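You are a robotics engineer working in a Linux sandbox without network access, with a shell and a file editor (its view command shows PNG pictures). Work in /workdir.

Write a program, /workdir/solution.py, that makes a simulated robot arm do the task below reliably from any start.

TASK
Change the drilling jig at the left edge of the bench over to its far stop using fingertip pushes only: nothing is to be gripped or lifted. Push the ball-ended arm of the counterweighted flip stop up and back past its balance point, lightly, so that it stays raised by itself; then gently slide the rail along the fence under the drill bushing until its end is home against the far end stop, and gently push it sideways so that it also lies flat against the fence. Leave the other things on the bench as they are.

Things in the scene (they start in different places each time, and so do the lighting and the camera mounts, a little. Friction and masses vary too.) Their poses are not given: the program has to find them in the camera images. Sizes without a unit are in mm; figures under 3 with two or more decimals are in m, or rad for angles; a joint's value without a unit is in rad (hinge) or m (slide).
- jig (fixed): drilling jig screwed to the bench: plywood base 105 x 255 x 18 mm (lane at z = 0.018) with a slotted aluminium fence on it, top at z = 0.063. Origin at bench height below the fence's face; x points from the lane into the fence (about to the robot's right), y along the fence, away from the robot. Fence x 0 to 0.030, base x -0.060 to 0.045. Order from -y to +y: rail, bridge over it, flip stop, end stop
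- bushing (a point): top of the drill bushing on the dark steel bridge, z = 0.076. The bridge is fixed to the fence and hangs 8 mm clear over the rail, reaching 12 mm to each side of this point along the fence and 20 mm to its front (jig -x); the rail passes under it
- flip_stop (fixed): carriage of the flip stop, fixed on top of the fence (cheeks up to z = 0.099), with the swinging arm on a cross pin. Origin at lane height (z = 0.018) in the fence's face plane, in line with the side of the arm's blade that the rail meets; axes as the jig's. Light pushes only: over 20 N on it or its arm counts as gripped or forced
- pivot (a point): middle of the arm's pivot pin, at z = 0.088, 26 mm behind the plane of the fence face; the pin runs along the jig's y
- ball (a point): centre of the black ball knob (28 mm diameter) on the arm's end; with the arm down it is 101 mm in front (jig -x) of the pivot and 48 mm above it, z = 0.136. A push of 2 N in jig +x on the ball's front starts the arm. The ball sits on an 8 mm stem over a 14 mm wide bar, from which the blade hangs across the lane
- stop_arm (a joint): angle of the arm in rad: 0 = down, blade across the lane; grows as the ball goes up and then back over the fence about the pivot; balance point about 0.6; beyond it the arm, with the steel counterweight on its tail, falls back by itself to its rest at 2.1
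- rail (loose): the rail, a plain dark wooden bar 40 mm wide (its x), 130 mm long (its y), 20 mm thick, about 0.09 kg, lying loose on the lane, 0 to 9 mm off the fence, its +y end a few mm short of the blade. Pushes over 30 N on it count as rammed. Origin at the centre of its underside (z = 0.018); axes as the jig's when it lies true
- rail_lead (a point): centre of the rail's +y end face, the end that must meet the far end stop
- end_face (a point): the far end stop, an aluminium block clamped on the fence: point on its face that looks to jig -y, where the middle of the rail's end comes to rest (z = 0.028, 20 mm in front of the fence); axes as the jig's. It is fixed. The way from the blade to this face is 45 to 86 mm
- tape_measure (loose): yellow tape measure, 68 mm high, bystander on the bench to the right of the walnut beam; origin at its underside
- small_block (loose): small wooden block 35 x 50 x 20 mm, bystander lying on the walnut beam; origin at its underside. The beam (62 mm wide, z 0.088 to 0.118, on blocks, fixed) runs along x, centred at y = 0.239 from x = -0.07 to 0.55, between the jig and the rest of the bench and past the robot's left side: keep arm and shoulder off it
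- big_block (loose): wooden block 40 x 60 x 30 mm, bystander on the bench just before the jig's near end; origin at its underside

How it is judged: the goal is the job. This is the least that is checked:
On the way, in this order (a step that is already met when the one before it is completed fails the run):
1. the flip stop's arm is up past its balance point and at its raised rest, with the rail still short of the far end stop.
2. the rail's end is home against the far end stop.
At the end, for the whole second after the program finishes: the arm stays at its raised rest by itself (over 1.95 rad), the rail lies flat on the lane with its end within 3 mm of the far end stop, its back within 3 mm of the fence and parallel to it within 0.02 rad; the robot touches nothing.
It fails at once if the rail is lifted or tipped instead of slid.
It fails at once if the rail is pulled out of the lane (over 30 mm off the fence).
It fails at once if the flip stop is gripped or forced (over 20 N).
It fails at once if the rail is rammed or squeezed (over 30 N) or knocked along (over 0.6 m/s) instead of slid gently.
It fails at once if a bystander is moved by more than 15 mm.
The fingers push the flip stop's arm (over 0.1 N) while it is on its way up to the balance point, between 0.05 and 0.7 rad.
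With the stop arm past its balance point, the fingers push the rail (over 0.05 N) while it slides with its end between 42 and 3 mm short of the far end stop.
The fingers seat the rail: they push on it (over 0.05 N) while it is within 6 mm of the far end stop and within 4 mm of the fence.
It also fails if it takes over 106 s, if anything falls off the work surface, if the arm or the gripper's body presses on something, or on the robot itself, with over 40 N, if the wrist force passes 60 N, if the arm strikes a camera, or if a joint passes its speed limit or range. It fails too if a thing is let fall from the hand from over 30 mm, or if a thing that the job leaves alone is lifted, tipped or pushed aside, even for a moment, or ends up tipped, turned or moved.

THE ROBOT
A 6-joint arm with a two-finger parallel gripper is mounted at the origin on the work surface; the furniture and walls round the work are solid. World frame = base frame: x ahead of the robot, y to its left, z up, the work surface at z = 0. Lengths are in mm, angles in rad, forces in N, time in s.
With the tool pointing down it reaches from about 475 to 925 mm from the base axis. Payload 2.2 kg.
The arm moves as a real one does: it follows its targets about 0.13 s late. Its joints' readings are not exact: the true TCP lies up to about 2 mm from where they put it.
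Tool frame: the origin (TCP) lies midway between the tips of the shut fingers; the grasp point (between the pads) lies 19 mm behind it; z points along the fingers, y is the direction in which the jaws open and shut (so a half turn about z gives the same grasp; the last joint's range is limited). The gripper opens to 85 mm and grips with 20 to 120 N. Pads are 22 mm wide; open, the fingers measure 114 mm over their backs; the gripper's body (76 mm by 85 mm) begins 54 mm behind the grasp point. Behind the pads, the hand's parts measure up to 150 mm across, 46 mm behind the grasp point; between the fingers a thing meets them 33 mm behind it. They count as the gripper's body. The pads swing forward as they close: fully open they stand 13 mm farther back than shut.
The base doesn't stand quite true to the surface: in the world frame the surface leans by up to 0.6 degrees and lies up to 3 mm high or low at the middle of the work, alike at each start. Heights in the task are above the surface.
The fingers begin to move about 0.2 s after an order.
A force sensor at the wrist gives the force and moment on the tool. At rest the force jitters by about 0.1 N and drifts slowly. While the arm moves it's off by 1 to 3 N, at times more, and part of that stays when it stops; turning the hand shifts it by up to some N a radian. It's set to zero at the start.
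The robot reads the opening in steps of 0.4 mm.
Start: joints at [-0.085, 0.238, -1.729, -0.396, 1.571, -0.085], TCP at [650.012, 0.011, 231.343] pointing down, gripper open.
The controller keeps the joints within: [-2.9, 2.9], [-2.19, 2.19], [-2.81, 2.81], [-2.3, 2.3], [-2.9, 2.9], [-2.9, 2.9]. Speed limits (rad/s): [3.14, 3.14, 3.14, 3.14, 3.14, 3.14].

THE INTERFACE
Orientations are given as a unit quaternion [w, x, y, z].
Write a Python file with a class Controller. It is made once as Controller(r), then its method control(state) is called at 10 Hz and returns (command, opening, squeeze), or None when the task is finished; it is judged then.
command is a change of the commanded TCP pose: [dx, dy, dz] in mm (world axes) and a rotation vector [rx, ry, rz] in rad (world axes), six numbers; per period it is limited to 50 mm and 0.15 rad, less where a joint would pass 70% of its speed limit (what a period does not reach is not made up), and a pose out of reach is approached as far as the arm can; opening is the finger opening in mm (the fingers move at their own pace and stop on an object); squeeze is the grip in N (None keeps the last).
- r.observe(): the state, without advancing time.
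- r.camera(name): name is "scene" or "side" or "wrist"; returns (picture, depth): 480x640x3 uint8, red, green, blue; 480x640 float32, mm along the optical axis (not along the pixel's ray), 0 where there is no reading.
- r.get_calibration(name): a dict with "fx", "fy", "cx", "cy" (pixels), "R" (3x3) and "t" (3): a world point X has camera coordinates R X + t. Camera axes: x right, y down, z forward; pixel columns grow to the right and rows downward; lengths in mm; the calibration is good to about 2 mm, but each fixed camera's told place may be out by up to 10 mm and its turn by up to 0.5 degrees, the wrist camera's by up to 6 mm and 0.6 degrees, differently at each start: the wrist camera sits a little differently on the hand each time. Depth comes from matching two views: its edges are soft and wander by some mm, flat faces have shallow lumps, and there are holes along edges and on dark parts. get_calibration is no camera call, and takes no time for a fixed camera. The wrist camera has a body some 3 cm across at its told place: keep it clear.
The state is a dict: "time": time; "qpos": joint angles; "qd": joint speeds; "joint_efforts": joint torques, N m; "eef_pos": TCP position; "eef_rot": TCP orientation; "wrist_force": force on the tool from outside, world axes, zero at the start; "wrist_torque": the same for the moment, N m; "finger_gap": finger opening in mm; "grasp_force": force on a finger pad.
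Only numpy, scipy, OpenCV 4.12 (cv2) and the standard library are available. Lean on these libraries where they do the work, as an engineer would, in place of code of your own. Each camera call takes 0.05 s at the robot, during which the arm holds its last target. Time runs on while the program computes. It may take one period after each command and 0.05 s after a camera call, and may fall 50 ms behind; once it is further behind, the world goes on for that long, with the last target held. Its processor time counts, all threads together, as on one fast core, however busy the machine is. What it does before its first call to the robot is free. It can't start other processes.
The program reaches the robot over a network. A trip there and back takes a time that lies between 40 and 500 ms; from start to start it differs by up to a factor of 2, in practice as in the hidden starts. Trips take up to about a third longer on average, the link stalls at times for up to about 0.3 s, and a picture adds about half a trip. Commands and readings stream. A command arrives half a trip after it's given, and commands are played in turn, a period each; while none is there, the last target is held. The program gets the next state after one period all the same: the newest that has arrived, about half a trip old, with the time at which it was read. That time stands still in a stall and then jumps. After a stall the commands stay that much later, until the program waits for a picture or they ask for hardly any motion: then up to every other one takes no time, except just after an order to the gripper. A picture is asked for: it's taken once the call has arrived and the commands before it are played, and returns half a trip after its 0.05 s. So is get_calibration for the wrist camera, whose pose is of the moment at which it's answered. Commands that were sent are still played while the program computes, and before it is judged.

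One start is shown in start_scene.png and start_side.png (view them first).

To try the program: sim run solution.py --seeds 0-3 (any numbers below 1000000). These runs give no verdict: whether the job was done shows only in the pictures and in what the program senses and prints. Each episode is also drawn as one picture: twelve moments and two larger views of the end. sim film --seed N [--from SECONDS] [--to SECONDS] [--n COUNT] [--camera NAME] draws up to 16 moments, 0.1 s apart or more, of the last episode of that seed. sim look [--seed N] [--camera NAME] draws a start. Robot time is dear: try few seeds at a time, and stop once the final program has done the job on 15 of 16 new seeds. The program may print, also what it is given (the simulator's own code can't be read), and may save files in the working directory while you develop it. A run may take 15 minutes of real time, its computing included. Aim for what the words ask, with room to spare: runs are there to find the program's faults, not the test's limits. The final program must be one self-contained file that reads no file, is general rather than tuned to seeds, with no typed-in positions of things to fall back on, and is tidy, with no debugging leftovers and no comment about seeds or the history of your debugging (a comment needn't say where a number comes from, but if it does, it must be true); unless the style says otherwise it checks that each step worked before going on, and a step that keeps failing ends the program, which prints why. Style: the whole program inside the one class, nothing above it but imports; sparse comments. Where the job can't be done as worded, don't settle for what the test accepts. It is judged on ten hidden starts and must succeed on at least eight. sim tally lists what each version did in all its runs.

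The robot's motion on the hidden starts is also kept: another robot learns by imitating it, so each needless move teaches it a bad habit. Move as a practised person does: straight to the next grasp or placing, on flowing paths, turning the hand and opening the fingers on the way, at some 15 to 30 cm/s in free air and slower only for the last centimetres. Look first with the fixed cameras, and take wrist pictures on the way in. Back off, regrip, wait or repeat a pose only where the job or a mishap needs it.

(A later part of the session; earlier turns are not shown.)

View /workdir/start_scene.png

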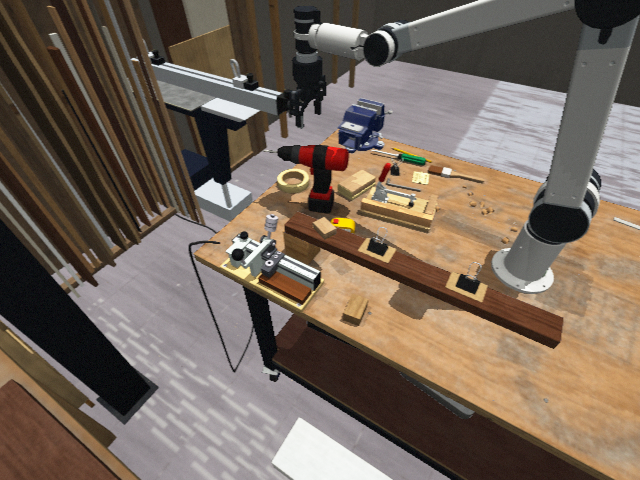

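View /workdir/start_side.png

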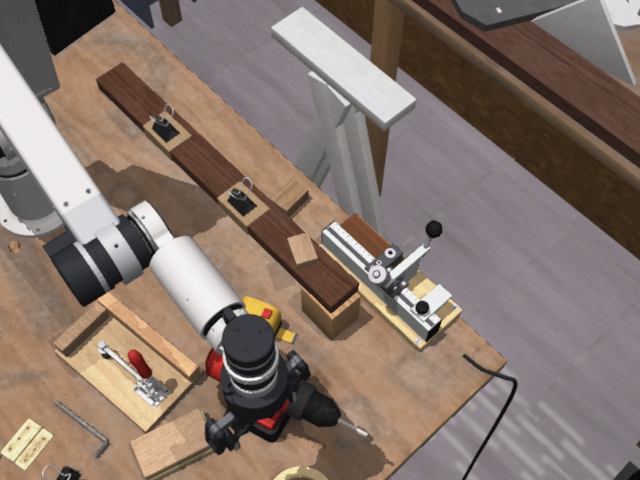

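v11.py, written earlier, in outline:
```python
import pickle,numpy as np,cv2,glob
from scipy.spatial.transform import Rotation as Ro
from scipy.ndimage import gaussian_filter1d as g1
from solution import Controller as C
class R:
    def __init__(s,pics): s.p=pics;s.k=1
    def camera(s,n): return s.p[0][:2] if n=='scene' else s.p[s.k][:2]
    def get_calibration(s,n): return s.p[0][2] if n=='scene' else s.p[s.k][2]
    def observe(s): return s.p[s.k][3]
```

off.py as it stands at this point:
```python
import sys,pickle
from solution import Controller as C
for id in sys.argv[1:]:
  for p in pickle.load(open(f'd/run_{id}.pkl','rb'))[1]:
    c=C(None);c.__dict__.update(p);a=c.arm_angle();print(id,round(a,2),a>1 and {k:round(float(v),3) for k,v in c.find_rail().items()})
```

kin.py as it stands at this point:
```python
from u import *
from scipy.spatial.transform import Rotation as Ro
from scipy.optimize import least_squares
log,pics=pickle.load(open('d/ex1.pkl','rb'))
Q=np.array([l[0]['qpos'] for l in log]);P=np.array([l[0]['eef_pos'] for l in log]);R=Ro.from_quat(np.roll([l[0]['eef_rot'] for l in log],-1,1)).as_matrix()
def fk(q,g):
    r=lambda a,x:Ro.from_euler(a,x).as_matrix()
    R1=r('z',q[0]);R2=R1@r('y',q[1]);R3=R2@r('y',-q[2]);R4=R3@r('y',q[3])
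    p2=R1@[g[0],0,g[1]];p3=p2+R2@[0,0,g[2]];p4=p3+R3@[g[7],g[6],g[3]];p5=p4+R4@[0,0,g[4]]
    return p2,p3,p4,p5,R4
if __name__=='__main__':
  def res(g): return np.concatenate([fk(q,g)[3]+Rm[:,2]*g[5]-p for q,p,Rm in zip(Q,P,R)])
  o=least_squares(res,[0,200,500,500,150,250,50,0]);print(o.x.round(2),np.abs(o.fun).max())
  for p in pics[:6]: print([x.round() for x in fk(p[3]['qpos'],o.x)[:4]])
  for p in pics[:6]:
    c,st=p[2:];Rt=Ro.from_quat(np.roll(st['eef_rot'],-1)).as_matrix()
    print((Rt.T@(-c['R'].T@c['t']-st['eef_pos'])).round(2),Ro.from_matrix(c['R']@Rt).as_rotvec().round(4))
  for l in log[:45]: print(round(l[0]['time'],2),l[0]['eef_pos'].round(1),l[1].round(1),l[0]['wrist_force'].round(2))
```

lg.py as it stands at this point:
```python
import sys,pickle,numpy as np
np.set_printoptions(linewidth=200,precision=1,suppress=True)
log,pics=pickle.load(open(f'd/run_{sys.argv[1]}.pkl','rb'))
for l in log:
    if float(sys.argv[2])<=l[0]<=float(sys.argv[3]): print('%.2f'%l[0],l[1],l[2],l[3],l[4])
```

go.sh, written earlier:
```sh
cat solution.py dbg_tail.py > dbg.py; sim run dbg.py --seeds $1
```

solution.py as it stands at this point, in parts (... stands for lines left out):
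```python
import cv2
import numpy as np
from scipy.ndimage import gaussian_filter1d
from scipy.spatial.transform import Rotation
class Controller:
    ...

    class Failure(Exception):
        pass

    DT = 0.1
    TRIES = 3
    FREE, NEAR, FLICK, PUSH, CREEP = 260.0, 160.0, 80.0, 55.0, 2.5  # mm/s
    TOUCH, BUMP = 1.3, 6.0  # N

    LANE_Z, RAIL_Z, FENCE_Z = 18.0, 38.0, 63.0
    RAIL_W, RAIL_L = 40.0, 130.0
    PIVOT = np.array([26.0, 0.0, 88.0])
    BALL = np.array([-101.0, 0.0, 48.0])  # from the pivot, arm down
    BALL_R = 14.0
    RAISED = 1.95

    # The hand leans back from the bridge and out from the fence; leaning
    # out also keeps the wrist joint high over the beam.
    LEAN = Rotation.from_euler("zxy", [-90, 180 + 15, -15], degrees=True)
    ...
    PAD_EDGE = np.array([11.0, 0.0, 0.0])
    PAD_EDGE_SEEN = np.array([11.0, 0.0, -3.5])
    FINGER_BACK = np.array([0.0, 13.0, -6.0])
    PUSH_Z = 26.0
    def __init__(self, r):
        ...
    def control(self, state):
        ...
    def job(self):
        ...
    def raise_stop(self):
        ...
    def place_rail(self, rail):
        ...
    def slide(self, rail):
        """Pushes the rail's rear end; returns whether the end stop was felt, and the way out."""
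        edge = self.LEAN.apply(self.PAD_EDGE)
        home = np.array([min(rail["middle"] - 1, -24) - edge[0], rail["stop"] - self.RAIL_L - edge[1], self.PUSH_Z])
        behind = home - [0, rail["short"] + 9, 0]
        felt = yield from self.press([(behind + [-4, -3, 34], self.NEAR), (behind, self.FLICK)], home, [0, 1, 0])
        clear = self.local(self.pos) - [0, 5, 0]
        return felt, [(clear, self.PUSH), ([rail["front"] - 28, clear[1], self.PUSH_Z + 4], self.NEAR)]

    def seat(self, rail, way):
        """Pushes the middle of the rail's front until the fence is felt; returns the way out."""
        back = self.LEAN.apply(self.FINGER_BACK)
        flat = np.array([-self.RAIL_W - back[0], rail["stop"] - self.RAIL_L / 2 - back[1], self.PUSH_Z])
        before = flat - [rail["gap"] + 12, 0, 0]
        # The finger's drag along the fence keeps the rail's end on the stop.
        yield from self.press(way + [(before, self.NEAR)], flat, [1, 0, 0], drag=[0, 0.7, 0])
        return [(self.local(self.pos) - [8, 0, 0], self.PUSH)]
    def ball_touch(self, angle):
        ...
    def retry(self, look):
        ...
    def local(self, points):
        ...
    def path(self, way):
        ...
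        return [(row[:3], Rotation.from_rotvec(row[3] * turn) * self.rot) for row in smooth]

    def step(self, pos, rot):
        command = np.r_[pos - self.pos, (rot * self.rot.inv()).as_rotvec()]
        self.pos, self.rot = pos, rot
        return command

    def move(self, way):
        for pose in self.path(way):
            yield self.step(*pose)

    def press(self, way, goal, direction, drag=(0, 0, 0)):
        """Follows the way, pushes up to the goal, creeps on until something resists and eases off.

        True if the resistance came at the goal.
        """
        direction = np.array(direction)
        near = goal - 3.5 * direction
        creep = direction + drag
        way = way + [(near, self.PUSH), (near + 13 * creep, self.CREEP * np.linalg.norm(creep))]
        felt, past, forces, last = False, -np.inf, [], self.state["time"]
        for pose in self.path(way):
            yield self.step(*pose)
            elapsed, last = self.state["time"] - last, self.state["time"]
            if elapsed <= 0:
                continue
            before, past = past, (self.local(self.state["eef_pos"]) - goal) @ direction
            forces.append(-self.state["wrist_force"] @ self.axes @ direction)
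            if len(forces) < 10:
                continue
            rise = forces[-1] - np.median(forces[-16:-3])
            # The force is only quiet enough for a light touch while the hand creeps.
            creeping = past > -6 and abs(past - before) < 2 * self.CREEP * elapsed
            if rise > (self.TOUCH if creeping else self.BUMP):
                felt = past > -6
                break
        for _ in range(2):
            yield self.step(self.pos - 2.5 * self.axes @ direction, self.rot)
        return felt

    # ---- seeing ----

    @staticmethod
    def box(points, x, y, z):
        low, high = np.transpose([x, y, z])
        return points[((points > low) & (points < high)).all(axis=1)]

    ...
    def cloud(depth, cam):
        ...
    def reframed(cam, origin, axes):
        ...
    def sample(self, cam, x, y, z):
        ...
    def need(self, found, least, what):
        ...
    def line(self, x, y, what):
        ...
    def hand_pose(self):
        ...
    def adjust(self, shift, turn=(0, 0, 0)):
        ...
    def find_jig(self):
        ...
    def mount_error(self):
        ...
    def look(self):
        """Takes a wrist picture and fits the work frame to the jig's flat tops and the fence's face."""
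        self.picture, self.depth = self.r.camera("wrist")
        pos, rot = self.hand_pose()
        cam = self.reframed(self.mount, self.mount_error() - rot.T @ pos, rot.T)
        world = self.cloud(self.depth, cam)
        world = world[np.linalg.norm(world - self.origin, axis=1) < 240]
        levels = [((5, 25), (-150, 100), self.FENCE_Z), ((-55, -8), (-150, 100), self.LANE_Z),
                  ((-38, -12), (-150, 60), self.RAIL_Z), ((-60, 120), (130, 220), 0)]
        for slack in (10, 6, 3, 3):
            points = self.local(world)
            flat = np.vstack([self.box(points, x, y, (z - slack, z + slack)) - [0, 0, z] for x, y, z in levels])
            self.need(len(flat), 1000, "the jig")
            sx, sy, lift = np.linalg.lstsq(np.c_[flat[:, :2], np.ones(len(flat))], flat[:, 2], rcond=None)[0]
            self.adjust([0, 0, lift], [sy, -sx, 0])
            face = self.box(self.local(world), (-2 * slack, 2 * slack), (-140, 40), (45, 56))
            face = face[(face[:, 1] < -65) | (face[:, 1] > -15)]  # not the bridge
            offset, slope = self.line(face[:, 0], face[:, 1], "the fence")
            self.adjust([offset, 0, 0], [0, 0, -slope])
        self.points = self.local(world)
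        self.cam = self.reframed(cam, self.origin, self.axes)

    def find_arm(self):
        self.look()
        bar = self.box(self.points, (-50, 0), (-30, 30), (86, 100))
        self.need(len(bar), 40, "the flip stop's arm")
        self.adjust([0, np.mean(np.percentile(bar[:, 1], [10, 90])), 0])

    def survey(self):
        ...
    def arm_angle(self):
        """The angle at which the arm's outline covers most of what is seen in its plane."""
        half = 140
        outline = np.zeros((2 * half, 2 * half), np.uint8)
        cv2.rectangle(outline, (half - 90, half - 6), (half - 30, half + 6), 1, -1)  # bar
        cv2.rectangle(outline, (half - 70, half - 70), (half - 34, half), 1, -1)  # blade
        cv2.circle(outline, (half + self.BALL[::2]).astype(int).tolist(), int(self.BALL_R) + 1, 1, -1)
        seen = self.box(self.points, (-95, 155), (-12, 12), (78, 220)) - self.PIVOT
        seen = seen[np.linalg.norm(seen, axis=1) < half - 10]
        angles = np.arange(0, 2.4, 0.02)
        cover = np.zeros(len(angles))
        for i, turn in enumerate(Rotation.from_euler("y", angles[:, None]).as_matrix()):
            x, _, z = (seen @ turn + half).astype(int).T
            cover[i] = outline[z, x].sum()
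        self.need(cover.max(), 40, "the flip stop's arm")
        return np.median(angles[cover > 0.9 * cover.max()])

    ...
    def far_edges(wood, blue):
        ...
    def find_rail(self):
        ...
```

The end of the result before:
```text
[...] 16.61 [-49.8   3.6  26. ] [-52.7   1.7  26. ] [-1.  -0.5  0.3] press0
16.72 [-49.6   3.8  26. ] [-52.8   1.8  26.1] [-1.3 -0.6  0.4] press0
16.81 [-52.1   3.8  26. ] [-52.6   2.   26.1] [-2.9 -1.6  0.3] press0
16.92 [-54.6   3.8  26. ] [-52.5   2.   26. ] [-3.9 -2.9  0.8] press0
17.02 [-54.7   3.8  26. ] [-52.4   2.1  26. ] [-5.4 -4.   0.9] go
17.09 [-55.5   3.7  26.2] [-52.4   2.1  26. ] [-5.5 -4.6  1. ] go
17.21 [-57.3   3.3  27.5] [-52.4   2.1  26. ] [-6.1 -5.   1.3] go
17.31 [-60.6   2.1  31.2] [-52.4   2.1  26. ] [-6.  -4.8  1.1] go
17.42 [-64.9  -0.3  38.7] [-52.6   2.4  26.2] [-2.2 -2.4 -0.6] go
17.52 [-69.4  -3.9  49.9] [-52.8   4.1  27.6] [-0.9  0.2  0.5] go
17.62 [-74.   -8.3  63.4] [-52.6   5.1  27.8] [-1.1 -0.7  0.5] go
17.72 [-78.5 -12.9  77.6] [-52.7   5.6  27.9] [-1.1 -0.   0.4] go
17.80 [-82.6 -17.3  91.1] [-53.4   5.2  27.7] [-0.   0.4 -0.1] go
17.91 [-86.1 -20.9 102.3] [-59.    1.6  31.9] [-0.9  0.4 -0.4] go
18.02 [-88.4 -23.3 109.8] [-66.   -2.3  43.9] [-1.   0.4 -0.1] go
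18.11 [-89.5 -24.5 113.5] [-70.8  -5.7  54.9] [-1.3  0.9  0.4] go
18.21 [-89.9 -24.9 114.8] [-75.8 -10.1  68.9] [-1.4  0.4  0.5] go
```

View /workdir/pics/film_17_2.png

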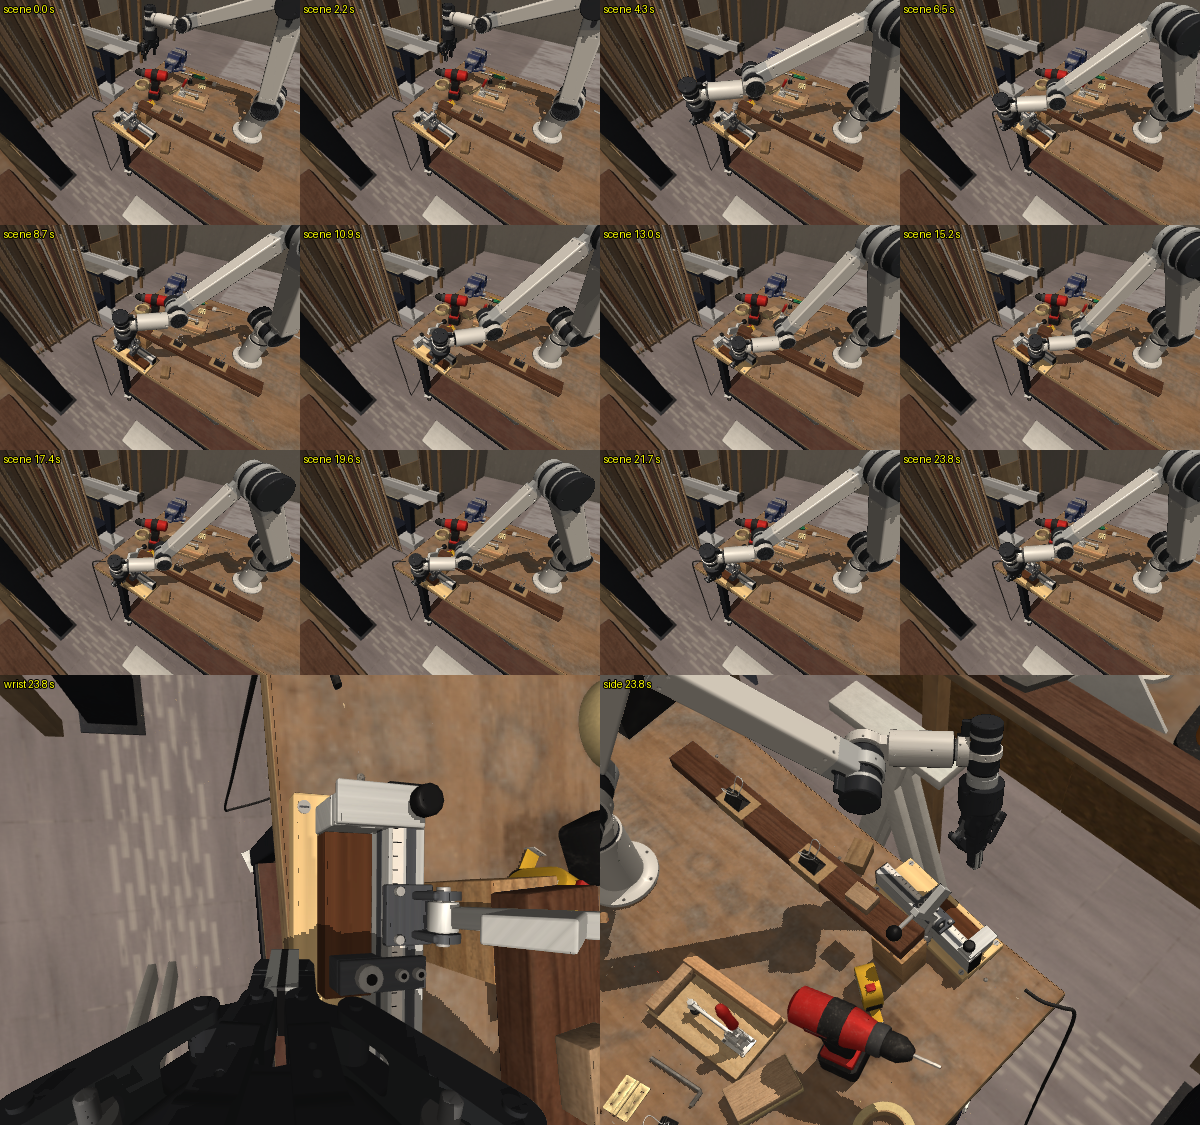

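```bash
cd /workdir; python3 - <<'E'
s=open('solution.py').read()
s=s.replace('''int(self.BALL_R) + 1, 1, -1)
''','''int(self.BALL_R) + 1, 1, -1)
        cv2.circle(outline, (half + 21, half + 48), 21, 1, -1)  # counterweight
''')
s=s.replace('''    def move(self, way):
        for pose in self.path(way):
            yield self.step(*pose)
''','''    def move(self, way):
        """Follows the way and lets the lagging arm arrive, ready for a picture."""
        poses = self.path(way)
        for pose in poses + 2 * poses[-1:]:
            yield self.step(*pose)
''')
open('solution.py','w').write(s)
E
cat > v13.py <<'E'
from v11 import *
for f in sorted(glob.glob('d/ex2*')):
    r=R(pickle.load(open(f,'rb'))[1]);c=C(r);c.find_jig();c.find_arm();a=c.arm_angle();r.k=2;c.look();print(f,a,c.arm_angle())
E
python3 v13.py; python3 off.py 5727 5304 | cut -c1-12; sh go.sh 3-8 | grep -v drawn
```

```text
d/ex2_5304.pkl 0.04 0.05
d/ex2_5398.pkl 0.04 0.05
d/ex2_5467.pkl 0.04 0.05
d/ex2_5487.pkl 0.04 0.05
d/ex2_5563.pkl 0.04 0.05
d/ex2_5657.pkl 0.04 0.05
d/ex2_5718.pkl 0.04 0.05
d/ex2_5727.pkl 0.04 0.04
5727 0.04 Fa
5727 2.04 {'
5727 2.18 {'
5304 0.04 Fa
5304 2.04 {'
5304 2.18 {'
seed 3: ran (25.85 s, 0.48 s of it while the program computed)
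  peaks (forces smoothed over 0.04 s; joint_speed as a share of its limit): {'wrist_N': 17.43, 'joint_speed': 0.15}
  printed:
    id 5467
    look t=4.8 [520.6 340.1  -4.1] off [ 1.  -1.1  0. ] v 0.004
    look t=9.4 [519.1 342.7  -3.7] off [ 1.1 -1.1  0.1] v 0.015
     arm 2.04
     rail {'stop': 61.5, 'short': 75.5, 'skew': 0.0, 'gap': 5.8, 'middle': -25.8, 'front': -45.8}
     press True t=16.1 read past 1.9 cmd past 0.0
     press True t=21.7 read past 3.1 cmd past 1.3
    look t=24.3 [519.2 337.7  -3.8] off [ 1.9 -2.3 -0.1] v -0.003
     arm 2.16
     rail {'stop': 63.7, 'short': 0.2, 'skew': -0.004, 'gap': 0.8, 'middle': -20.5, 'front': -40.8}
    Done: stop raised, rail home and flat against the fence.
seed 4: ran (24.52 s, 0.44 s of it while the program computed)
  peaks (forces smoothed over 0.04 s; joint_speed as a share of its limit): {'wrist_N': 13.45, 'joint_speed': 0.15}
  printed:
    id 5487
    look t=4.4 [580.6 341.4  -3.5] off [ 1.  -1.2  0. ] v 0.005
    look t=8.8 [585.8 342.8  -4.2] off [ 1.4 -1.7  0.2] v -0.004
     arm 2.04
     rail {'stop': 53.0, 'short': 66.8, 'skew': -0.017, 'gap': 5.7, 'middle': -24.7, 'front': -45.7}
     press True t=15.4 read past 2.2 cmd past -0.1
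     press True t=20.7 read past 2.5 cmd past 0.6
    look t=23.0 [585.6 341.   -3.3] off [ 0.4 -0.6 -0.1] v -0.008
     arm 2.18
     rail {'stop': 53.8, 'short': -0.5, 'skew': 0.004, 'gap': 0.5, 'middle': -20.2, 'front': -40.5}
    Done: stop raised, rail home and flat against the fence.
seed 5: ran (23.62 s, 0.45 s of it while the program computed)
  peaks (forces smoothed over 0.04 s; joint_speed as a share of its limit): {'wrist_N': 6.8, 'joint_speed': 0.15}
  printed:
    id 5718
    look t=4.2 [582.6 345.3  -2.2] off [ 1.7 -2.1  0.1] v 0.028
    look t=8.5 [582.9 349.5  -2.3] off [ 1.1 -1.3  0.2] v -0.014
     arm 2.04
     rail {'stop': 46.0, 'short': 58.8, 'skew': -0.002, 'gap': 5.3, 'middle': -25.1, 'front': -45.3}
     press True t=14.4 read past 2.1 cmd past -1.2
     press True t=19.9 read past 3.5 cmd past 1.1
    look t=22.2 [582.8 348.2  -2. ] off [ 0.2 -0.3 -0.1] v 0.004
     arm 2.17
     rail {'stop': 46.9, 'short': 0.7, 'skew': -0.01, 'gap': 1.0, 'middle': -20.4, 'front': -41.0}
    Done: stop raised, rail home and flat against the fence.
seed 6: ran (24.0 s, 0.5 s of it while the program computed)
  peaks (forces smoothed over 0.04 s; joint_speed as a share of its limit): {'wrist_N': 7.52, 'joint_speed': 0.15}
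  printed:
    id 5657
    look t=4.0 [554.  340.3  -3.9] off [ 2.8 -3.4  0.1] v -0.035
    look t=8.3 [552.  343.   -3.8] off [ 1.3 -1.5  0.2] v -0.014
     arm 2.04
     rail {'stop': 65.4, 'short': 77.7, 'skew': 0.013, 'gap': 10.6, 'middle': -29.7, 'front': -50.6}
     press True t=14.6 read past 2.2 cmd past -1.0
     press True t=20.1 read past 3.1 cmd past 1.1
    look t=22.5 [552.  339.7  -3. ] off [ 1.2 -1.6 -0.1] v -0.011
     arm 2.14
     rail {'stop': 67.2, 'short': 0.2, 'skew': -0.001, 'gap': 0.8, 'middle': -20.7, 'front': -40.8}
    Done: stop raised, rail home and flat against the fence.
seed 7: ran (25.15 s, 0.51 s of it while the program computed)
  peaks (forces smoothed over 0.04 s; joint_speed as a share of its limit): {'wrist_N': 6.91, 'joint_speed': 0.15}
  printed:
    id 5398
    look t=4.9 [552.2 348.7  -2.6] off [ 1.  -1.1  0. ] v 0.005
    look t=9.5 [561.  349.4  -3.7] off [ 1.1 -1.2  0.1] v 0.013
     arm 2.04
     rail {'stop': 68.5, 'short': 84.0, 'skew': 0.019, 'gap': 9.1, 'middle': -27.9, 'front': -49.1}
     press True t=16.1 read past 2.5 cmd past -0.6
     press True t=20.9 read past 2.0 cmd past -0.8
    look t=23.6 [560.8 347.   -3.3] off [ 1.1 -1.4 -0. ] v 0.009
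     arm 2.17
     rail {'stop': 71.0, 'short': 0.5, 'skew': 0.006, 'gap': 0.9, 'middle': -20.5, 'front': -40.9}
    Done: stop raised, rail home and flat against the fence.
seed 8: ran (25.21 s, 0.45 s of it while the program computed)
  peaks (forces smoothed over 0.04 s; joint_speed as a share of its limit): {'wrist_N': 9.74, 'joint_speed': 0.3}
  printed:
    id 5563
    look t=4.8 [546.6 350.7  -1.4] off [ 1.8 -2.1  0. ] v 0.024
    look t=9.5 [542.5 355.   -2.1] off [ 0.8 -1.   0. ] v 0.007
     arm 2.04
     rail {'stop': 52.9, 'short': 72.2, 'skew': 0.0, 'gap': 7.7, 'middle': -27.7, 'front': -47.7}
     press True t=15.7 read past 1.8 cmd past -0.9
     press True t=21.2 read past 2.5 cmd past 0.7
    look t=23.7 [542.6 352.6  -2.2] off [ 0.6 -0.8 -0.1] v 0.011
     arm 2.18
     rail {'stop': 55.2, 'short': 0.7, 'skew': 0.005, 'gap': 0.8, 'middle': -20.5, 'front': -40.8}
    Done: stop raised, rail home and flat against the fence.
6 run
```

```bash
cd /workdir; cat > st.py <<'E'
import sys,pickle,numpy as np,glob,os
from solution import Controller as C
from kin import fk
G=[0,229.1,394.22,392.73,192.44,229.53,55.13,0]
fs=sorted(glob.glob('d/run_*'),key=os.path.getmtime)[-int(sys.argv[1]):]
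for f in fs:
    log,pics=pickle.load(open(f,'rb'));F=np.array([np.linalg.norm(l[3]) for l in log]);tag=np.array([l[4] for l in log]);P=np.array([l[2] for l in log]);t=np.array([l[0] for l in log])
    i1=np.argmax(tag=='press1');i0=np.argmax(tag=='press0');ib=np.argmax(P[:,2]<170)
    lane=(P[:,2]<36)&(np.arange(len(P))<i0+12)&(P[:,0]>-40)
    dn=np.argmax(P[:,2]<40);c=C(None);c.__dict__.update(pics[1]);r=c.find_rail();rear=r['stop']-r['short']-130
    p=pics[1];Br=c.box(p['points'],(-30,-5),(-90,-18),(66,80));br=np.percentile(Br[:,1],1)
    print(f[6:10],'travel %.1f ball %.1f slide %.1f seat %.1f'%(F[:ib].max(),F[ib:i1+5].max(),F[i1+5:i0+12].max(),F[i0+12:].max()),'zmin %.1f xmax %.1f'%(P[:,2].min(),P[lane,0].max()),'standoff %.1f'%(rear-P[dn,1]-10.6),'bridge gap %.1f'%(br-(r['stop']-130)),'p4z %.0f'%min(fk(l[5],G)[2][2] for l in log))
E
python3 st.py 6; python3 lg.py 5467 15.2 17; python3 lg.py 5563 1.5 4
```

```text
5718 travel 5.3 ball 3.1 slide 2.8 seat 7.6 zmin 24.6 xmax -22.9 standoff 9.9 bridge gap 23.0 p4z 229
5657 travel 3.3 ball 2.6 slide 4.4 seat 7.7 zmin 24.2 xmax -27.5 standoff 9.1 bridge gap 16.1 p4z 227
5487 travel 4.0 ball 2.1 slide 13.1 seat 7.9 zmin 24.6 xmax -23.0 standoff 10.1 bridge gap 22.7 p4z 230
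5467 travel 3.7 ball 3.6 slide 17.6 seat 8.3 zmin 24.7 xmax -24.2 standoff 8.2 bridge gap 6.0 p4z 227
5398 travel 3.2 ball 1.8 slide 5.9 seat 7.6 zmin 24.1 xmax -24.7 standoff 9.6 bridge gap 9.3 p4z 230
5563 travel 5.0 ball 5.5 slide 9.7 seat 7.9 zmin 24.5 xmax -26.4 standoff 7.2 bridge gap 8.3 p4z 226
15.22 [-26.  -75.6  26. ] [-25.9 -77.6  25.8] [ 0.2 -0.7  0.3] press1
15.28 [-26.  -75.3  26. ] [-25.9 -77.5  25.8] [ 0.5 -1.4  0.7] press1
15.38 [-26.  -75.1  26. ] [-26.1 -77.5  25.8] [ 0.3 -1.1  1. ] press1
15.47 [-26.  -74.8  26. ] [-26.3 -77.4  25.8] [ 0.5 -1.5  0.9] press1
15.57 [-26.  -74.6  26. ] [-26.6 -77.4  25.8] [ 1.  -1.9  0.8] press1
15.71 [-26.  -74.3  26. ] [-27.4 -77.5  25.8] [ 0.7 -0.9  0.4] press1
15.80 [-26.  -74.1  26. ] [-27.8 -77.6  25.8] [ 0.6 -1.   0.2] press1
15.89 [-26.  -76.6  26. ] [-27.8 -77.4  25.8] [ 0.2 -3.8  2. ] press1
16.02 [-26.  -79.1  26. ] [-27.7 -77.3  25.7] [-0.1 -7.6  4.1] press1
16.07 [-26.1 -79.2  26. ] [-27.7 -77.2  25.7] [-0.2 -8.4  4.5] press0
16.18 [-26.7 -79.8  26.1] [-27.8 -77.2  25.7] [ 0.6 -9.5  5.9] press0
16.27 [-29.1 -80.9  26.3] [-27.8 -77.2  25.7] [  1.  -11.2   7.3] press0
16.38 [-35.2 -82.3  26.8] [-27.8 -77.1  25.6] [  1.7 -12.7   8.6] press0
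16.49 [-45.1 -82.8  27.6] [-27.8 -77.1  25.6] [  2.2 -14.4  10. ] press0
16.61 [-56.5 -80.8  28.4] [-27.8 -77.1  25.6] [  2.3 -14.3   9.6] press0
16.72 [-65.5 -74.8  28.9] [-27.8 -77.3  25.7] [ 0.7 -5.5  4.6] press0
16.76 [-70.2 -64.2  28.8] [-27.7 -77.4  25.7] [-0.2 -3.5  3.2] press0
16.87 [-71.3 -50.2  28.3] [-27.2 -77.6  25.6] [-0.4 -0.2 -0.5] press0
16.99 [-70.7 -35.1  27.6] [-26.2 -77.5  25.8] [ 0.3 -0.8 -0.1] press0
1.57 [278.6  77.2 255.9] [353.   89.8 230.3] [ 0.1  0.1 -0. ] go
1.67 [254.3  72.5 259.6] [353.   89.8 230.4] [ 0.1 -0.1 -0.2] go
1.80 [229.6  67.8 259.1] [351.4  90.1 232.1] [-0.5  0.5  0.4] go
1.89 [204.8  63.  255.6] [346.   90.6 235.7] [-0.3  0.3  0.2] go
1.99 [179.9  58.2 250.5] [334.6  88.7 239.7] [ 0.8  0.4 -0.6] go
2.08 [154.9  53.4 245.1] [318.9  85.5 244.6] [-0.7 -0.3 -1.8] go
2.18 [129.9  48.6 239.7] [297.5  82.6 249.8] [-0.6  0.1  0.6] go
2.20 [105.   43.7 234.3] [294.5  82.  250.4] [-1.2  0.4  0.1] go
2.20 [ 80.   38.9 228.9] [294.5  82.  250.4] [-1.2  0.4  0.1] go
2.49 [ 55.   34.1 223.4] [234.4  69.6 259.8] [ 1.1  1.1 -0.1] go
2.59 [ 30.   29.3 218. ] [209.6  64.4 257.3] [ 0.2  0.3 -0.9] go
2.66 [  5.1  24.5 212.6] [202.1  62.6 256.3] [-0.1  0.2 -0.8] go
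2.78 [-19.9  19.7 207.2] [201.2  62.8 256.1] [ 4.9  0.7 -0.6] go
2.89 [-44.9  14.9 201.7] [175.4  58.  252.2] [ 0.3 -0.2 -0. ] go
3.00 [-69.2  10.2 196.5] [148.8  52.9 246.5] [ 1.3 -0.9 -0.7] go
3.05 [-91.1   6.  191.7] [136.2  50.5 243.8] [ 2.4 -3.5 -0.1] go
3.17 [-107.6    2.8  188.1] [105.1  44.3 236.6] [-1.1 -0.3 -0. ] go
3.30 [-117.2    0.9  186. ] [ 74.5  36.6 227. ] [-1.  -0.9 -0.9] go
3.40 [-121.     0.2  185.2] [ 49.7  31.8 221.5] [0.5 0.2 0.7] go
3.48 [-121.9    0.   185. ] [ 31.   28.4 217.5] [ 0.  -1.9  0.3] go
3.58 [-122.   -0.  185.] [  6.1  23.7 212.2] [-1.  -0.4  0.7] go
3.66 [-122.   -0.  185.] [-14.7  19.8 207.7] [0.6 1.2 1.1] go
3.80 [-122.   -0.  185.] [-50.1  13.8 201. ] [ 0.3  1.3 -0.2] go
3.88 [-117.4    1.8  186.6] [-65.3  12.5 198.5] [ 1.7  2.4 -0.5] go
```

```bash
cd /workdir; cat > rp.py <<'E'
import pickle,numpy as np,glob
for f in sorted(glob.glob('d/run_*')):
    log,pics=pickle.load(open(f,'rb'));out=f[6:10]
    for tag,ax in (('press1',1),('press0',0)):
        L=[l for l in log if l[4]==tag];L=[l for a,l in zip(L,L[1:]) if l[0]>a[0]][:-2+0]
        t=np.array([l[0] for l in L]);p=np.array([l[2][ax] for l in L]);F=np.array([-l[3][ax] for l in L]);end=p[-1]
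        for th in (0.4,0.6,0.8):
          for i in range(12,len(L)):
            if p[i]>end-8 and abs(p[i]-p[i-3])<1.2*(t[i]-t[i-3]) and F[i-2:i+1].mean()-np.median(F[max(0,i-18):i-4])>th: out+='  %.1f:(%4.1fs %4.1fmm)'%(th,t[i]-t[-1],p[i]-end);break
          else: out+='  %.1f:(   none     )'%th
        out+=' |'
    print(out)
E
python3 rp.py
```

```text
5304  0.4:(-0.1s -0.0mm)  0.6:(-0.1s -0.0mm)  0.8:( 0.0s  0.0mm) |  0.4:(-0.5s -0.0mm)  0.6:(-0.1s -0.0mm)  0.8:(   none     ) |
5398  0.4:(   none     )  0.6:(   none     )  0.8:(   none     ) |  0.4:(   none     )  0.6:(   none     )  0.8:(   none     ) |
5467  0.4:(-0.3s  0.1mm)  0.6:(-0.3s  0.1mm)  0.8:(-0.3s  0.1mm) |  0.4:(   none     )  0.6:(   none     )  0.8:(   none     ) |
5487  0.4:(-0.3s  0.2mm)  0.6:(-0.3s  0.2mm)  0.8:(-0.3s  0.2mm) |  0.4:(   none     )  0.6:(   none     )  0.8:(   none     ) |
5563  0.4:(   none     )  0.6:(   none     )  0.8:(   none     ) |  0.4:(   none     )  0.6:(   none     )  0.8:(   none     ) |
5657  0.4:( 0.0s  0.0mm)  0.6:( 0.0s  0.0mm)  0.8:( 0.0s  0.0mm) |  0.4:(   none     )  0.6:(   none     )  0.8:(   none     ) |
5718  0.4:(   none     )  0.6:(   none     )  0.8:(   none     ) |  0.4:(   none     )  0.6:(   none     )  0.8:(   none     ) |
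5727  0.4:(-0.2s -0.1mm)  0.6:(-0.2s -0.1mm)  0.8:(-0.2s -0.1mm) |  0.4:(   none     )  0.6:(   none     )  0.8:(   none     ) |
```

```bash
cd /workdir; python3 - <<'E'
s=open('solution.py').read()
a=s.index("        felt, past, forces, last");b=s.index("        for _ in range(2):\n            yield self.step(self.pos - 2.5")
s=s[:a]+'''        felt, trace = False, []
        for pose in self.path(way):
            yield self.step(*pose)
            offset = self.local(self.state["eef_pos"]) - goal
            past = offset @ direction
            if trace and self.state["time"] <= trace[-1][0]:
                continue
            trace.append((self.state["time"], past, -self.state["wrist_force"] @ self.axes @ direction))
            in_line = np.linalg.norm(offset - past * direction) < 12
            if in_line and len(trace) > 10 and self.resisted(*np.transpose(trace)):
                felt = past > -self.WINDOW
                break
'''+s[b:]
s=s.replace('''        return felt

''','''        return felt

    def resisted(self, times, past, forces):
        """The slower the hand, the quieter the force sensor and the lighter the touch that counts."""
        rise = forces[-3:] - np.median(forces[-19:-5])
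        speeds = abs(past[-1] - past[[-2, -4]]) / (times[-1] - times[[-2, -4]])
        creeping, stalled = (past[-1] > -self.WINDOW) & (speeds < self.CREEP * np.array([2, 0.5]))
        return rise[-1] > (self.TOUCH if creeping else self.BUMP) or (stalled and rise.mean() > self.TOUCH / 2)

''',1)
s=s.replace("TOUCH, BUMP = 1.3, 6.0  # N","TOUCH, BUMP = 1.3, 6.0  # N\n    WINDOW = 6.0  # how far short of where it was seen a stop may be felt")
s=s.replace('clear[1], self.PUSH_Z + 4]','clear[1], clear[2] + 4]')
s=s.replace("poses + 2 * poses[-1:]","poses + poses[-1:]")
s=s.replace('''        self.points = self.local(world)
        self.cam = self.reframed(cam, self.origin, self.axes)
''','''        offset, slope = self.fence_slot(self.reframed(cam, self.origin, self.axes))
        self.adjust([offset - self.SLOT_X, 0, 0], [0, 0, -slope])
        self.points = self.local(world)
        self.cam = self.reframed(cam, self.origin, self.axes)

    def fence_slot(self, cam):
        """The line of the dark slot in the fence's top, which is sharper than any depth edge."""
        x, y = self.SLOT_X + np.linspace(-12, 12, 241), np.arange(-140, 70, 0.5)
        colour, behind = self.sample(cam, x[None], y[:, None], self.FENCE_Z)
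        bare = (abs(behind[:, 30:170]) < 2).mean(axis=1) > 0.8
        self.need(bare.sum(), 40, "the fence")
        rise = gaussian_filter1d(colour[bare, :, 2], 5, axis=1, order=1)
        sides = rise[:, 30:135].argmin(axis=1) + 30, rise[:, 105:210].argmax(axis=1) + 105
        slot = abs(x[sides[1]] - x[sides[0]] - 7.5) < 1.5
        return self.line((x[sides[0]] + x[sides[1]])[slot] / 2, y[bare][slot], "the fence")
''')
s=s.replace("    RAIL_W, RAIL_L = 40.0, 130.0\n","    RAIL_W, RAIL_L = 40.0, 130.0\n    SLOT_X = 18.7\n")
open('solution.py','w').write(s)
E
cat > v14.py <<'E'
import pickle,numpy as np,glob
from solution import Controller as C
for f in sorted(glob.glob('d/run_*')):
    out=f[6:10]
    for p in pickle.load(open(f,'rb'))[1]:
        c=C(None);c.__dict__.update(p);ol=c.line;n=[];c.line=lambda x,y,w:(n.append(len(x)),ol(x,y,w))[1]
        o,s=c.fence_slot(c.cam);out+='  slot %.1f %.3f n%d'%(o,s,n[0])
    r=c.find_rail();print(out,'| skew %.3f -> %.3f  back to slot %.1f'%(r['skew'],r['skew']-s,o-(r['middle']+20)))
E
python3 v14.py
```

```text
5304  slot 19.1 0.018 n148  slot 18.6 0.004 n167  slot 18.3 0.010 n125 | skew 0.008 -> -0.002  back to slot 19.0
5398  slot 18.5 0.008 n145  slot 18.2 -0.002 n179  slot 18.2 0.005 n151 | skew 0.006 -> 0.001  back to slot 18.7
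5467  slot 17.7 0.003 n120  slot 18.6 0.011 n162  slot 18.2 -0.005 n136 | skew -0.004 -> 0.000  back to slot 18.7
5487  slot 19.1 -0.015 n99  slot 18.6 0.008 n135  slot 18.5 0.005 n104 | skew 0.004 -> -0.000  back to slot 18.7
5563  slot 18.0 -0.023 n101  slot 18.4 0.007 n153  slot 18.2 0.007 n130 | skew 0.005 -> -0.002  back to slot 18.7
5657  slot 18.4 0.013 n133  slot 18.4 0.005 n180  slot 18.0 -0.001 n144 | skew -0.001 -> 0.001  back to slot 18.8
Traceback (most recent call last):
  File "/workdir/v14.py", line 7, in <module>
    o,s=c.fence_slot(c.cam);out+='  slot %.1f %.3f n%d'%(o,s,n[0])
        ~~~~~~~~~~~~^^^^^^^
  File "/workdir/solution.py", line 315, in fence_slot
    return self.line((x[sides[0]] + x[sides[1]])[slot] / 2, y[bare][slot], "the fence")
           ~~~~~~~~~^^^^^^^^^^^^^^^^^^^^^^^^^^^^^^^^^^^^^^^^^^^^^^^^^^^^^^^^^^^^^^^^^^^
  File "/workdir/v14.py", line 6, in <lambda>
    c=C(None);c.__dict__.update(p);ol=c.line;n=[];c.line=lambda x,y,w:(n.append(len(x)),ol(x,y,w))[1]
                                                                                        ~~^^^^^^^
  File "/workdir/solution.py", line 220, in line
    self.need(len(x), 40, what)
    ~~~~~~~~~^^^^^^^^^^^^^^^^^^
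  File "/workdir/solution.py", line 216, in need
    raise self.Failure(f"cannot see {what}")
solution.Controller.Failure: cannot see the fence
```

```bash
cd /workdir; cat > v15.py <<'E'
import pickle,numpy as np,glob,cv2
from solution import Controller as C
r=[]
for f in ['5718','5487']:
    for p in pickle.load(open(f'd/run_{f}.pkl','rb'))[1]:
        c=C(None);c.__dict__.update(p);x,y=18.7+np.linspace(-12,12,241),np.arange(-140,70,.5);col,b=c.sample(c.cam,x[None],y[:,None],63.)
        bare=(abs(b[:,30:170])<2).mean(axis=1)>.8;print(bare.sum())
        r+=[col[...,::-1].astype(np.uint8),cv2.applyColorMap(np.clip(np.nan_to_num(b)*25+128,0,255).astype(np.uint8),cv2.COLORMAP_JET)[:,::3]]
cv2.imwrite('a.png',np.hstack(r))
E
python3 v15.py
```

View /workdir/a.png

```text
68
122
83
99
135
104
```

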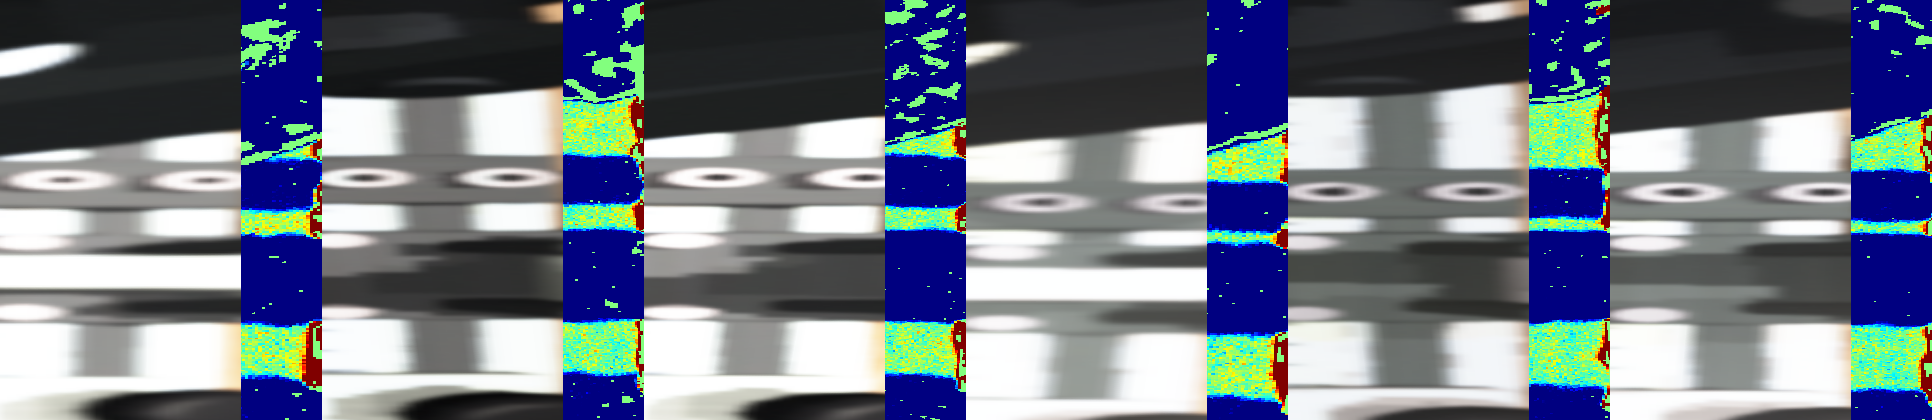

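```bash
cd /workdir; python3 - <<'E'
s=open('solution.py').read()
a=s.index("        self.need(bare.sum(), 40");b=s.index("    def find_arm")
s=s[:a]+'''        rise = gaussian_filter1d(colour[..., 2], 5, axis=1, order=1)
        front = x[np.where(abs(x - self.SLOT_X + 3.5) < 5, rise, np.inf).argmin(axis=1)]
        back = x[np.where(abs(x - self.SLOT_X - 3.5) < 5, rise, -np.inf).argmax(axis=1)]
        slot = bare & (abs(back - front - 7) < 3)
        return self.line((front + back)[slot] / 2, y[slot], "the fence")

'''+s[b:]
s=s.replace("bare = (abs(behind[:, 30:170]) < 2).mean(axis=1) > 0.8","bare = (abs(behind[:, x < self.SLOT_X + 5]) < 2.5).mean(axis=1) > 0.7")
s=s.replace("self.need(len(x), 40, what)","self.need(len(x), 25, what)")
open('solution.py','w').write(s)
E
python3 v14.py; python3 v13.py | wc -l; sh go.sh 100-105 | grep -v drawn | grep -v look; python3 st.py 6
```

```text
5304  slot 19.1 0.018 n149  slot 18.6 0.004 n174  slot 18.3 0.010 n131 | skew 0.008 -> -0.002  back to slot 19.0
5398  slot 18.5 0.008 n149  slot 18.2 -0.002 n182  slot 18.2 0.004 n155 | skew 0.006 -> 0.001  back to slot 18.7
5467  slot 17.7 0.002 n120  slot 18.6 0.011 n166  slot 18.2 -0.005 n137 | skew -0.004 -> 0.000  back to slot 18.7
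5487  slot 19.1 -0.015 n101  slot 18.5 0.008 n137  slot 18.4 0.005 n108 | skew 0.004 -> -0.000  back to slot 18.7
5563  slot 18.0 -0.023 n105  slot 18.4 0.007 n156  slot 18.2 0.007 n132 | skew 0.005 -> -0.002  back to slot 18.7
5657  slot 18.4 0.013 n138  slot 18.4 0.005 n182  slot 18.0 -0.001 n144 | skew -0.001 -> 0.001  back to slot 18.7
5718  slot 17.7 -0.012 n72  slot 18.6 0.010 n126  slot 18.0 -0.011 n87 | skew -0.010 -> 0.001  back to slot 18.3
5727  slot 18.0 0.004 n141  slot 18.7 0.007 n176  slot 17.9 -0.002 n153 | skew -0.004 -> -0.002  back to slot 18.7
8
seed 100: ran (41.94 s, 0.85 s of it while the program computed)
  peaks (forces smoothed over 0.04 s; joint_speed as a share of its limit): {'wrist_N': 8.59, 'joint_speed': 0.19}
  printed:
    id 5222
     arm 2.04
     rail {'stop': 63.4, 'short': 79.2, 'skew': 0.0, 'gap': 3.5, 'middle': -23.5, 'front': -43.5}
     press True t=14.7 read past -0.0 cmd past -2.7
     press True t=19.3 read past 0.5 cmd past -1.1
     arm 2.18
     rail {'stop': 64.9, 'short': 3.9, 'skew': -0.0, 'gap': 0.0, 'middle': -20.0, 'front': -40.0}
     press True t=25.2 read past -1.3 cmd past -4.4
     press True t=28.9 read past -1.2 cmd past -3.2
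     arm 2.18
     rail {'stop': 65.1, 'short': 3.4, 'skew': 0.0, 'gap': -0.0, 'middle': -20.0, 'front': -40.0}
     press True t=34.7 read past -1.6 cmd past -4.4
     press True t=37.9 read past -2.1 cmd past -4.4
     arm 2.18
     rail {'stop': 64.2, 'short': 3.7, 'skew': -0.001, 'gap': 0.1, 'middle': -20.0, 'front': -40.1}
    Stopped: the rail will not seat: 3.7 mm short, 0.1 mm off the fence, -0.001 rad askew
seed 101: ran (22.48 s, 0.46 s of it while the program computed)
  peaks (forces smoothed over 0.04 s; joint_speed as a share of its limit): {'wrist_N': 8.7, 'joint_speed': 0.15}
  printed:
    id 5539
     arm 2.04
     rail {'stop': 72.0, 'short': 93.0, 'skew': -0.014, 'gap': 5.3, 'middle': -24.4, 'front': -45.3}
     press True t=14.6 read past 0.3 cmd past -2.8
     press True t=18.7 read past 0.3 cmd past -2.7
     arm 2.17
     rail {'stop': 74.0, 'short': 0.3, 'skew': -0.003, 'gap': 0.3, 'middle': -20.1, 'front': -40.3}
    Done: stop raised, rail home and flat against the fence.
seed 102: ran (24.72 s, 0.47 s of it while the program computed)
  peaks (forces smoothed over 0.04 s; joint_speed as a share of its limit): {'wrist_N': 9.04, 'joint_speed': 0.15}
  printed:
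    id 5550
     arm 2.04
     rail {'stop': 57.1, 'short': 75.4, 'skew': 0.0, 'gap': 2.5, 'middle': -22.5, 'front': -42.5}
     press True t=15.3 read past 1.1 cmd past -1.5
     press True t=20.6 read past 2.3 cmd past 0.7
     arm 2.18
     rail {'stop': 59.4, 'short': 0.4, 'skew': 0.001, 'gap': 0.0, 'middle': -20.0, 'front': -40.0}
    Done: stop raised, rail home and flat against the fence.
seed 103: ran (19.06 s, 0.52 s of it while the program computed)
  peaks (forces smoothed over 0.04 s; joint_speed as a share of its limit): {'wrist_N': 3.91, 'joint_speed': 0.15}
  printed:
    id 5501
     arm 2.05
     rail {'stop': 49.2, 'short': 59.2, 'skew': 0.0, 'gap': 5.0, 'middle': -25.0, 'front': -45.0}
     press True t=12.8 read past -1.1 cmd past -4.7
     press True t=15.4 read past -2.7 cmd past -6.2
     arm 2.19
     rail {'stop': 47.2, 'short': 0.7, 'skew': -0.008, 'gap': 1.5, 'middle': -21.0, 'front': -41.5}
    Done: stop raised, rail home and flat against the fence.
seed 104: ran (23.54 s, 0.45 s of it while the program computed)
  peaks (forces smoothed over 0.04 s; joint_speed as a share of its limit): {'wrist_N': 9.37, 'joint_speed': 0.21}
  printed:
    id 5431
     arm 2.04
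     rail {'stop': 58.5, 'short': 73.5, 'skew': -0.025, 'gap': 2.5, 'middle': -20.9, 'front': -42.5}
     press True t=14.8 read past 0.2 cmd past -2.4
     press True t=19.5 read past 1.7 cmd past -0.8
     arm 2.19
     rail {'stop': 60.2, 'short': 0.4, 'skew': 0.0, 'gap': -0.2, 'middle': -19.8, 'front': -39.8}
    Done: stop raised, rail home and flat against the fence.
seed 105: ran (23.6 s, 0.46 s of it while the program computed)
  peaks (forces smoothed over 0.04 s; joint_speed as a share of its limit): {'wrist_N': 6.98, 'joint_speed': 0.15}
  printed:
    id 5462
     arm 2.04
     rail {'stop': 49.9, 'short': 69.4, 'skew': -0.007, 'gap': 7.5, 'middle': -27.1, 'front': -47.5}
     press True t=14.8 read past 0.9 cmd past -2.0
     press True t=19.6 read past 2.0 cmd past -0.8
     arm 2.14
     rail {'stop': 50.9, 'short': 0.7, 'skew': -0.003, 'gap': -0.2, 'middle': -19.6, 'front': -39.8}
    Done: stop raised, rail home and flat against the fence.
6 run
5501 travel 2.5 ball 4.1 slide 3.1 seat 1.9 zmin 24.8 xmax -22.5 standoff 10.9 bridge gap 19.4 p4z 224
5539 travel 4.5 ball 6.7 slide 8.8 seat 6.6 zmin 24.3 xmax -21.9 standoff 8.8 bridge gap 7.0 p4z 223
5550 travel 2.9 ball 5.3 slide 9.1 seat 9.0 zmin 25.0 xmax -21.2 standoff 9.6 bridge gap 20.5 p4z 232
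5222 travel 2.7 ball 3.5 slide 9.1 seat 8.1 zmin 24.6 xmax -21.3 standoff 8.3 bridge gap -1.3 p4z 231
5431 travel 3.3 ball 7.1 slide 9.8 seat 7.4 zmin 24.5 xmax -20.9 standoff 8.3 bridge gap 6.6 p4z 231
5462 travel 3.5 ball 4.2 slide 7.5 seat 7.7 zmin 24.3 xmax -25.1 standoff 9.2 bridge gap 28.6 p4z 227
```

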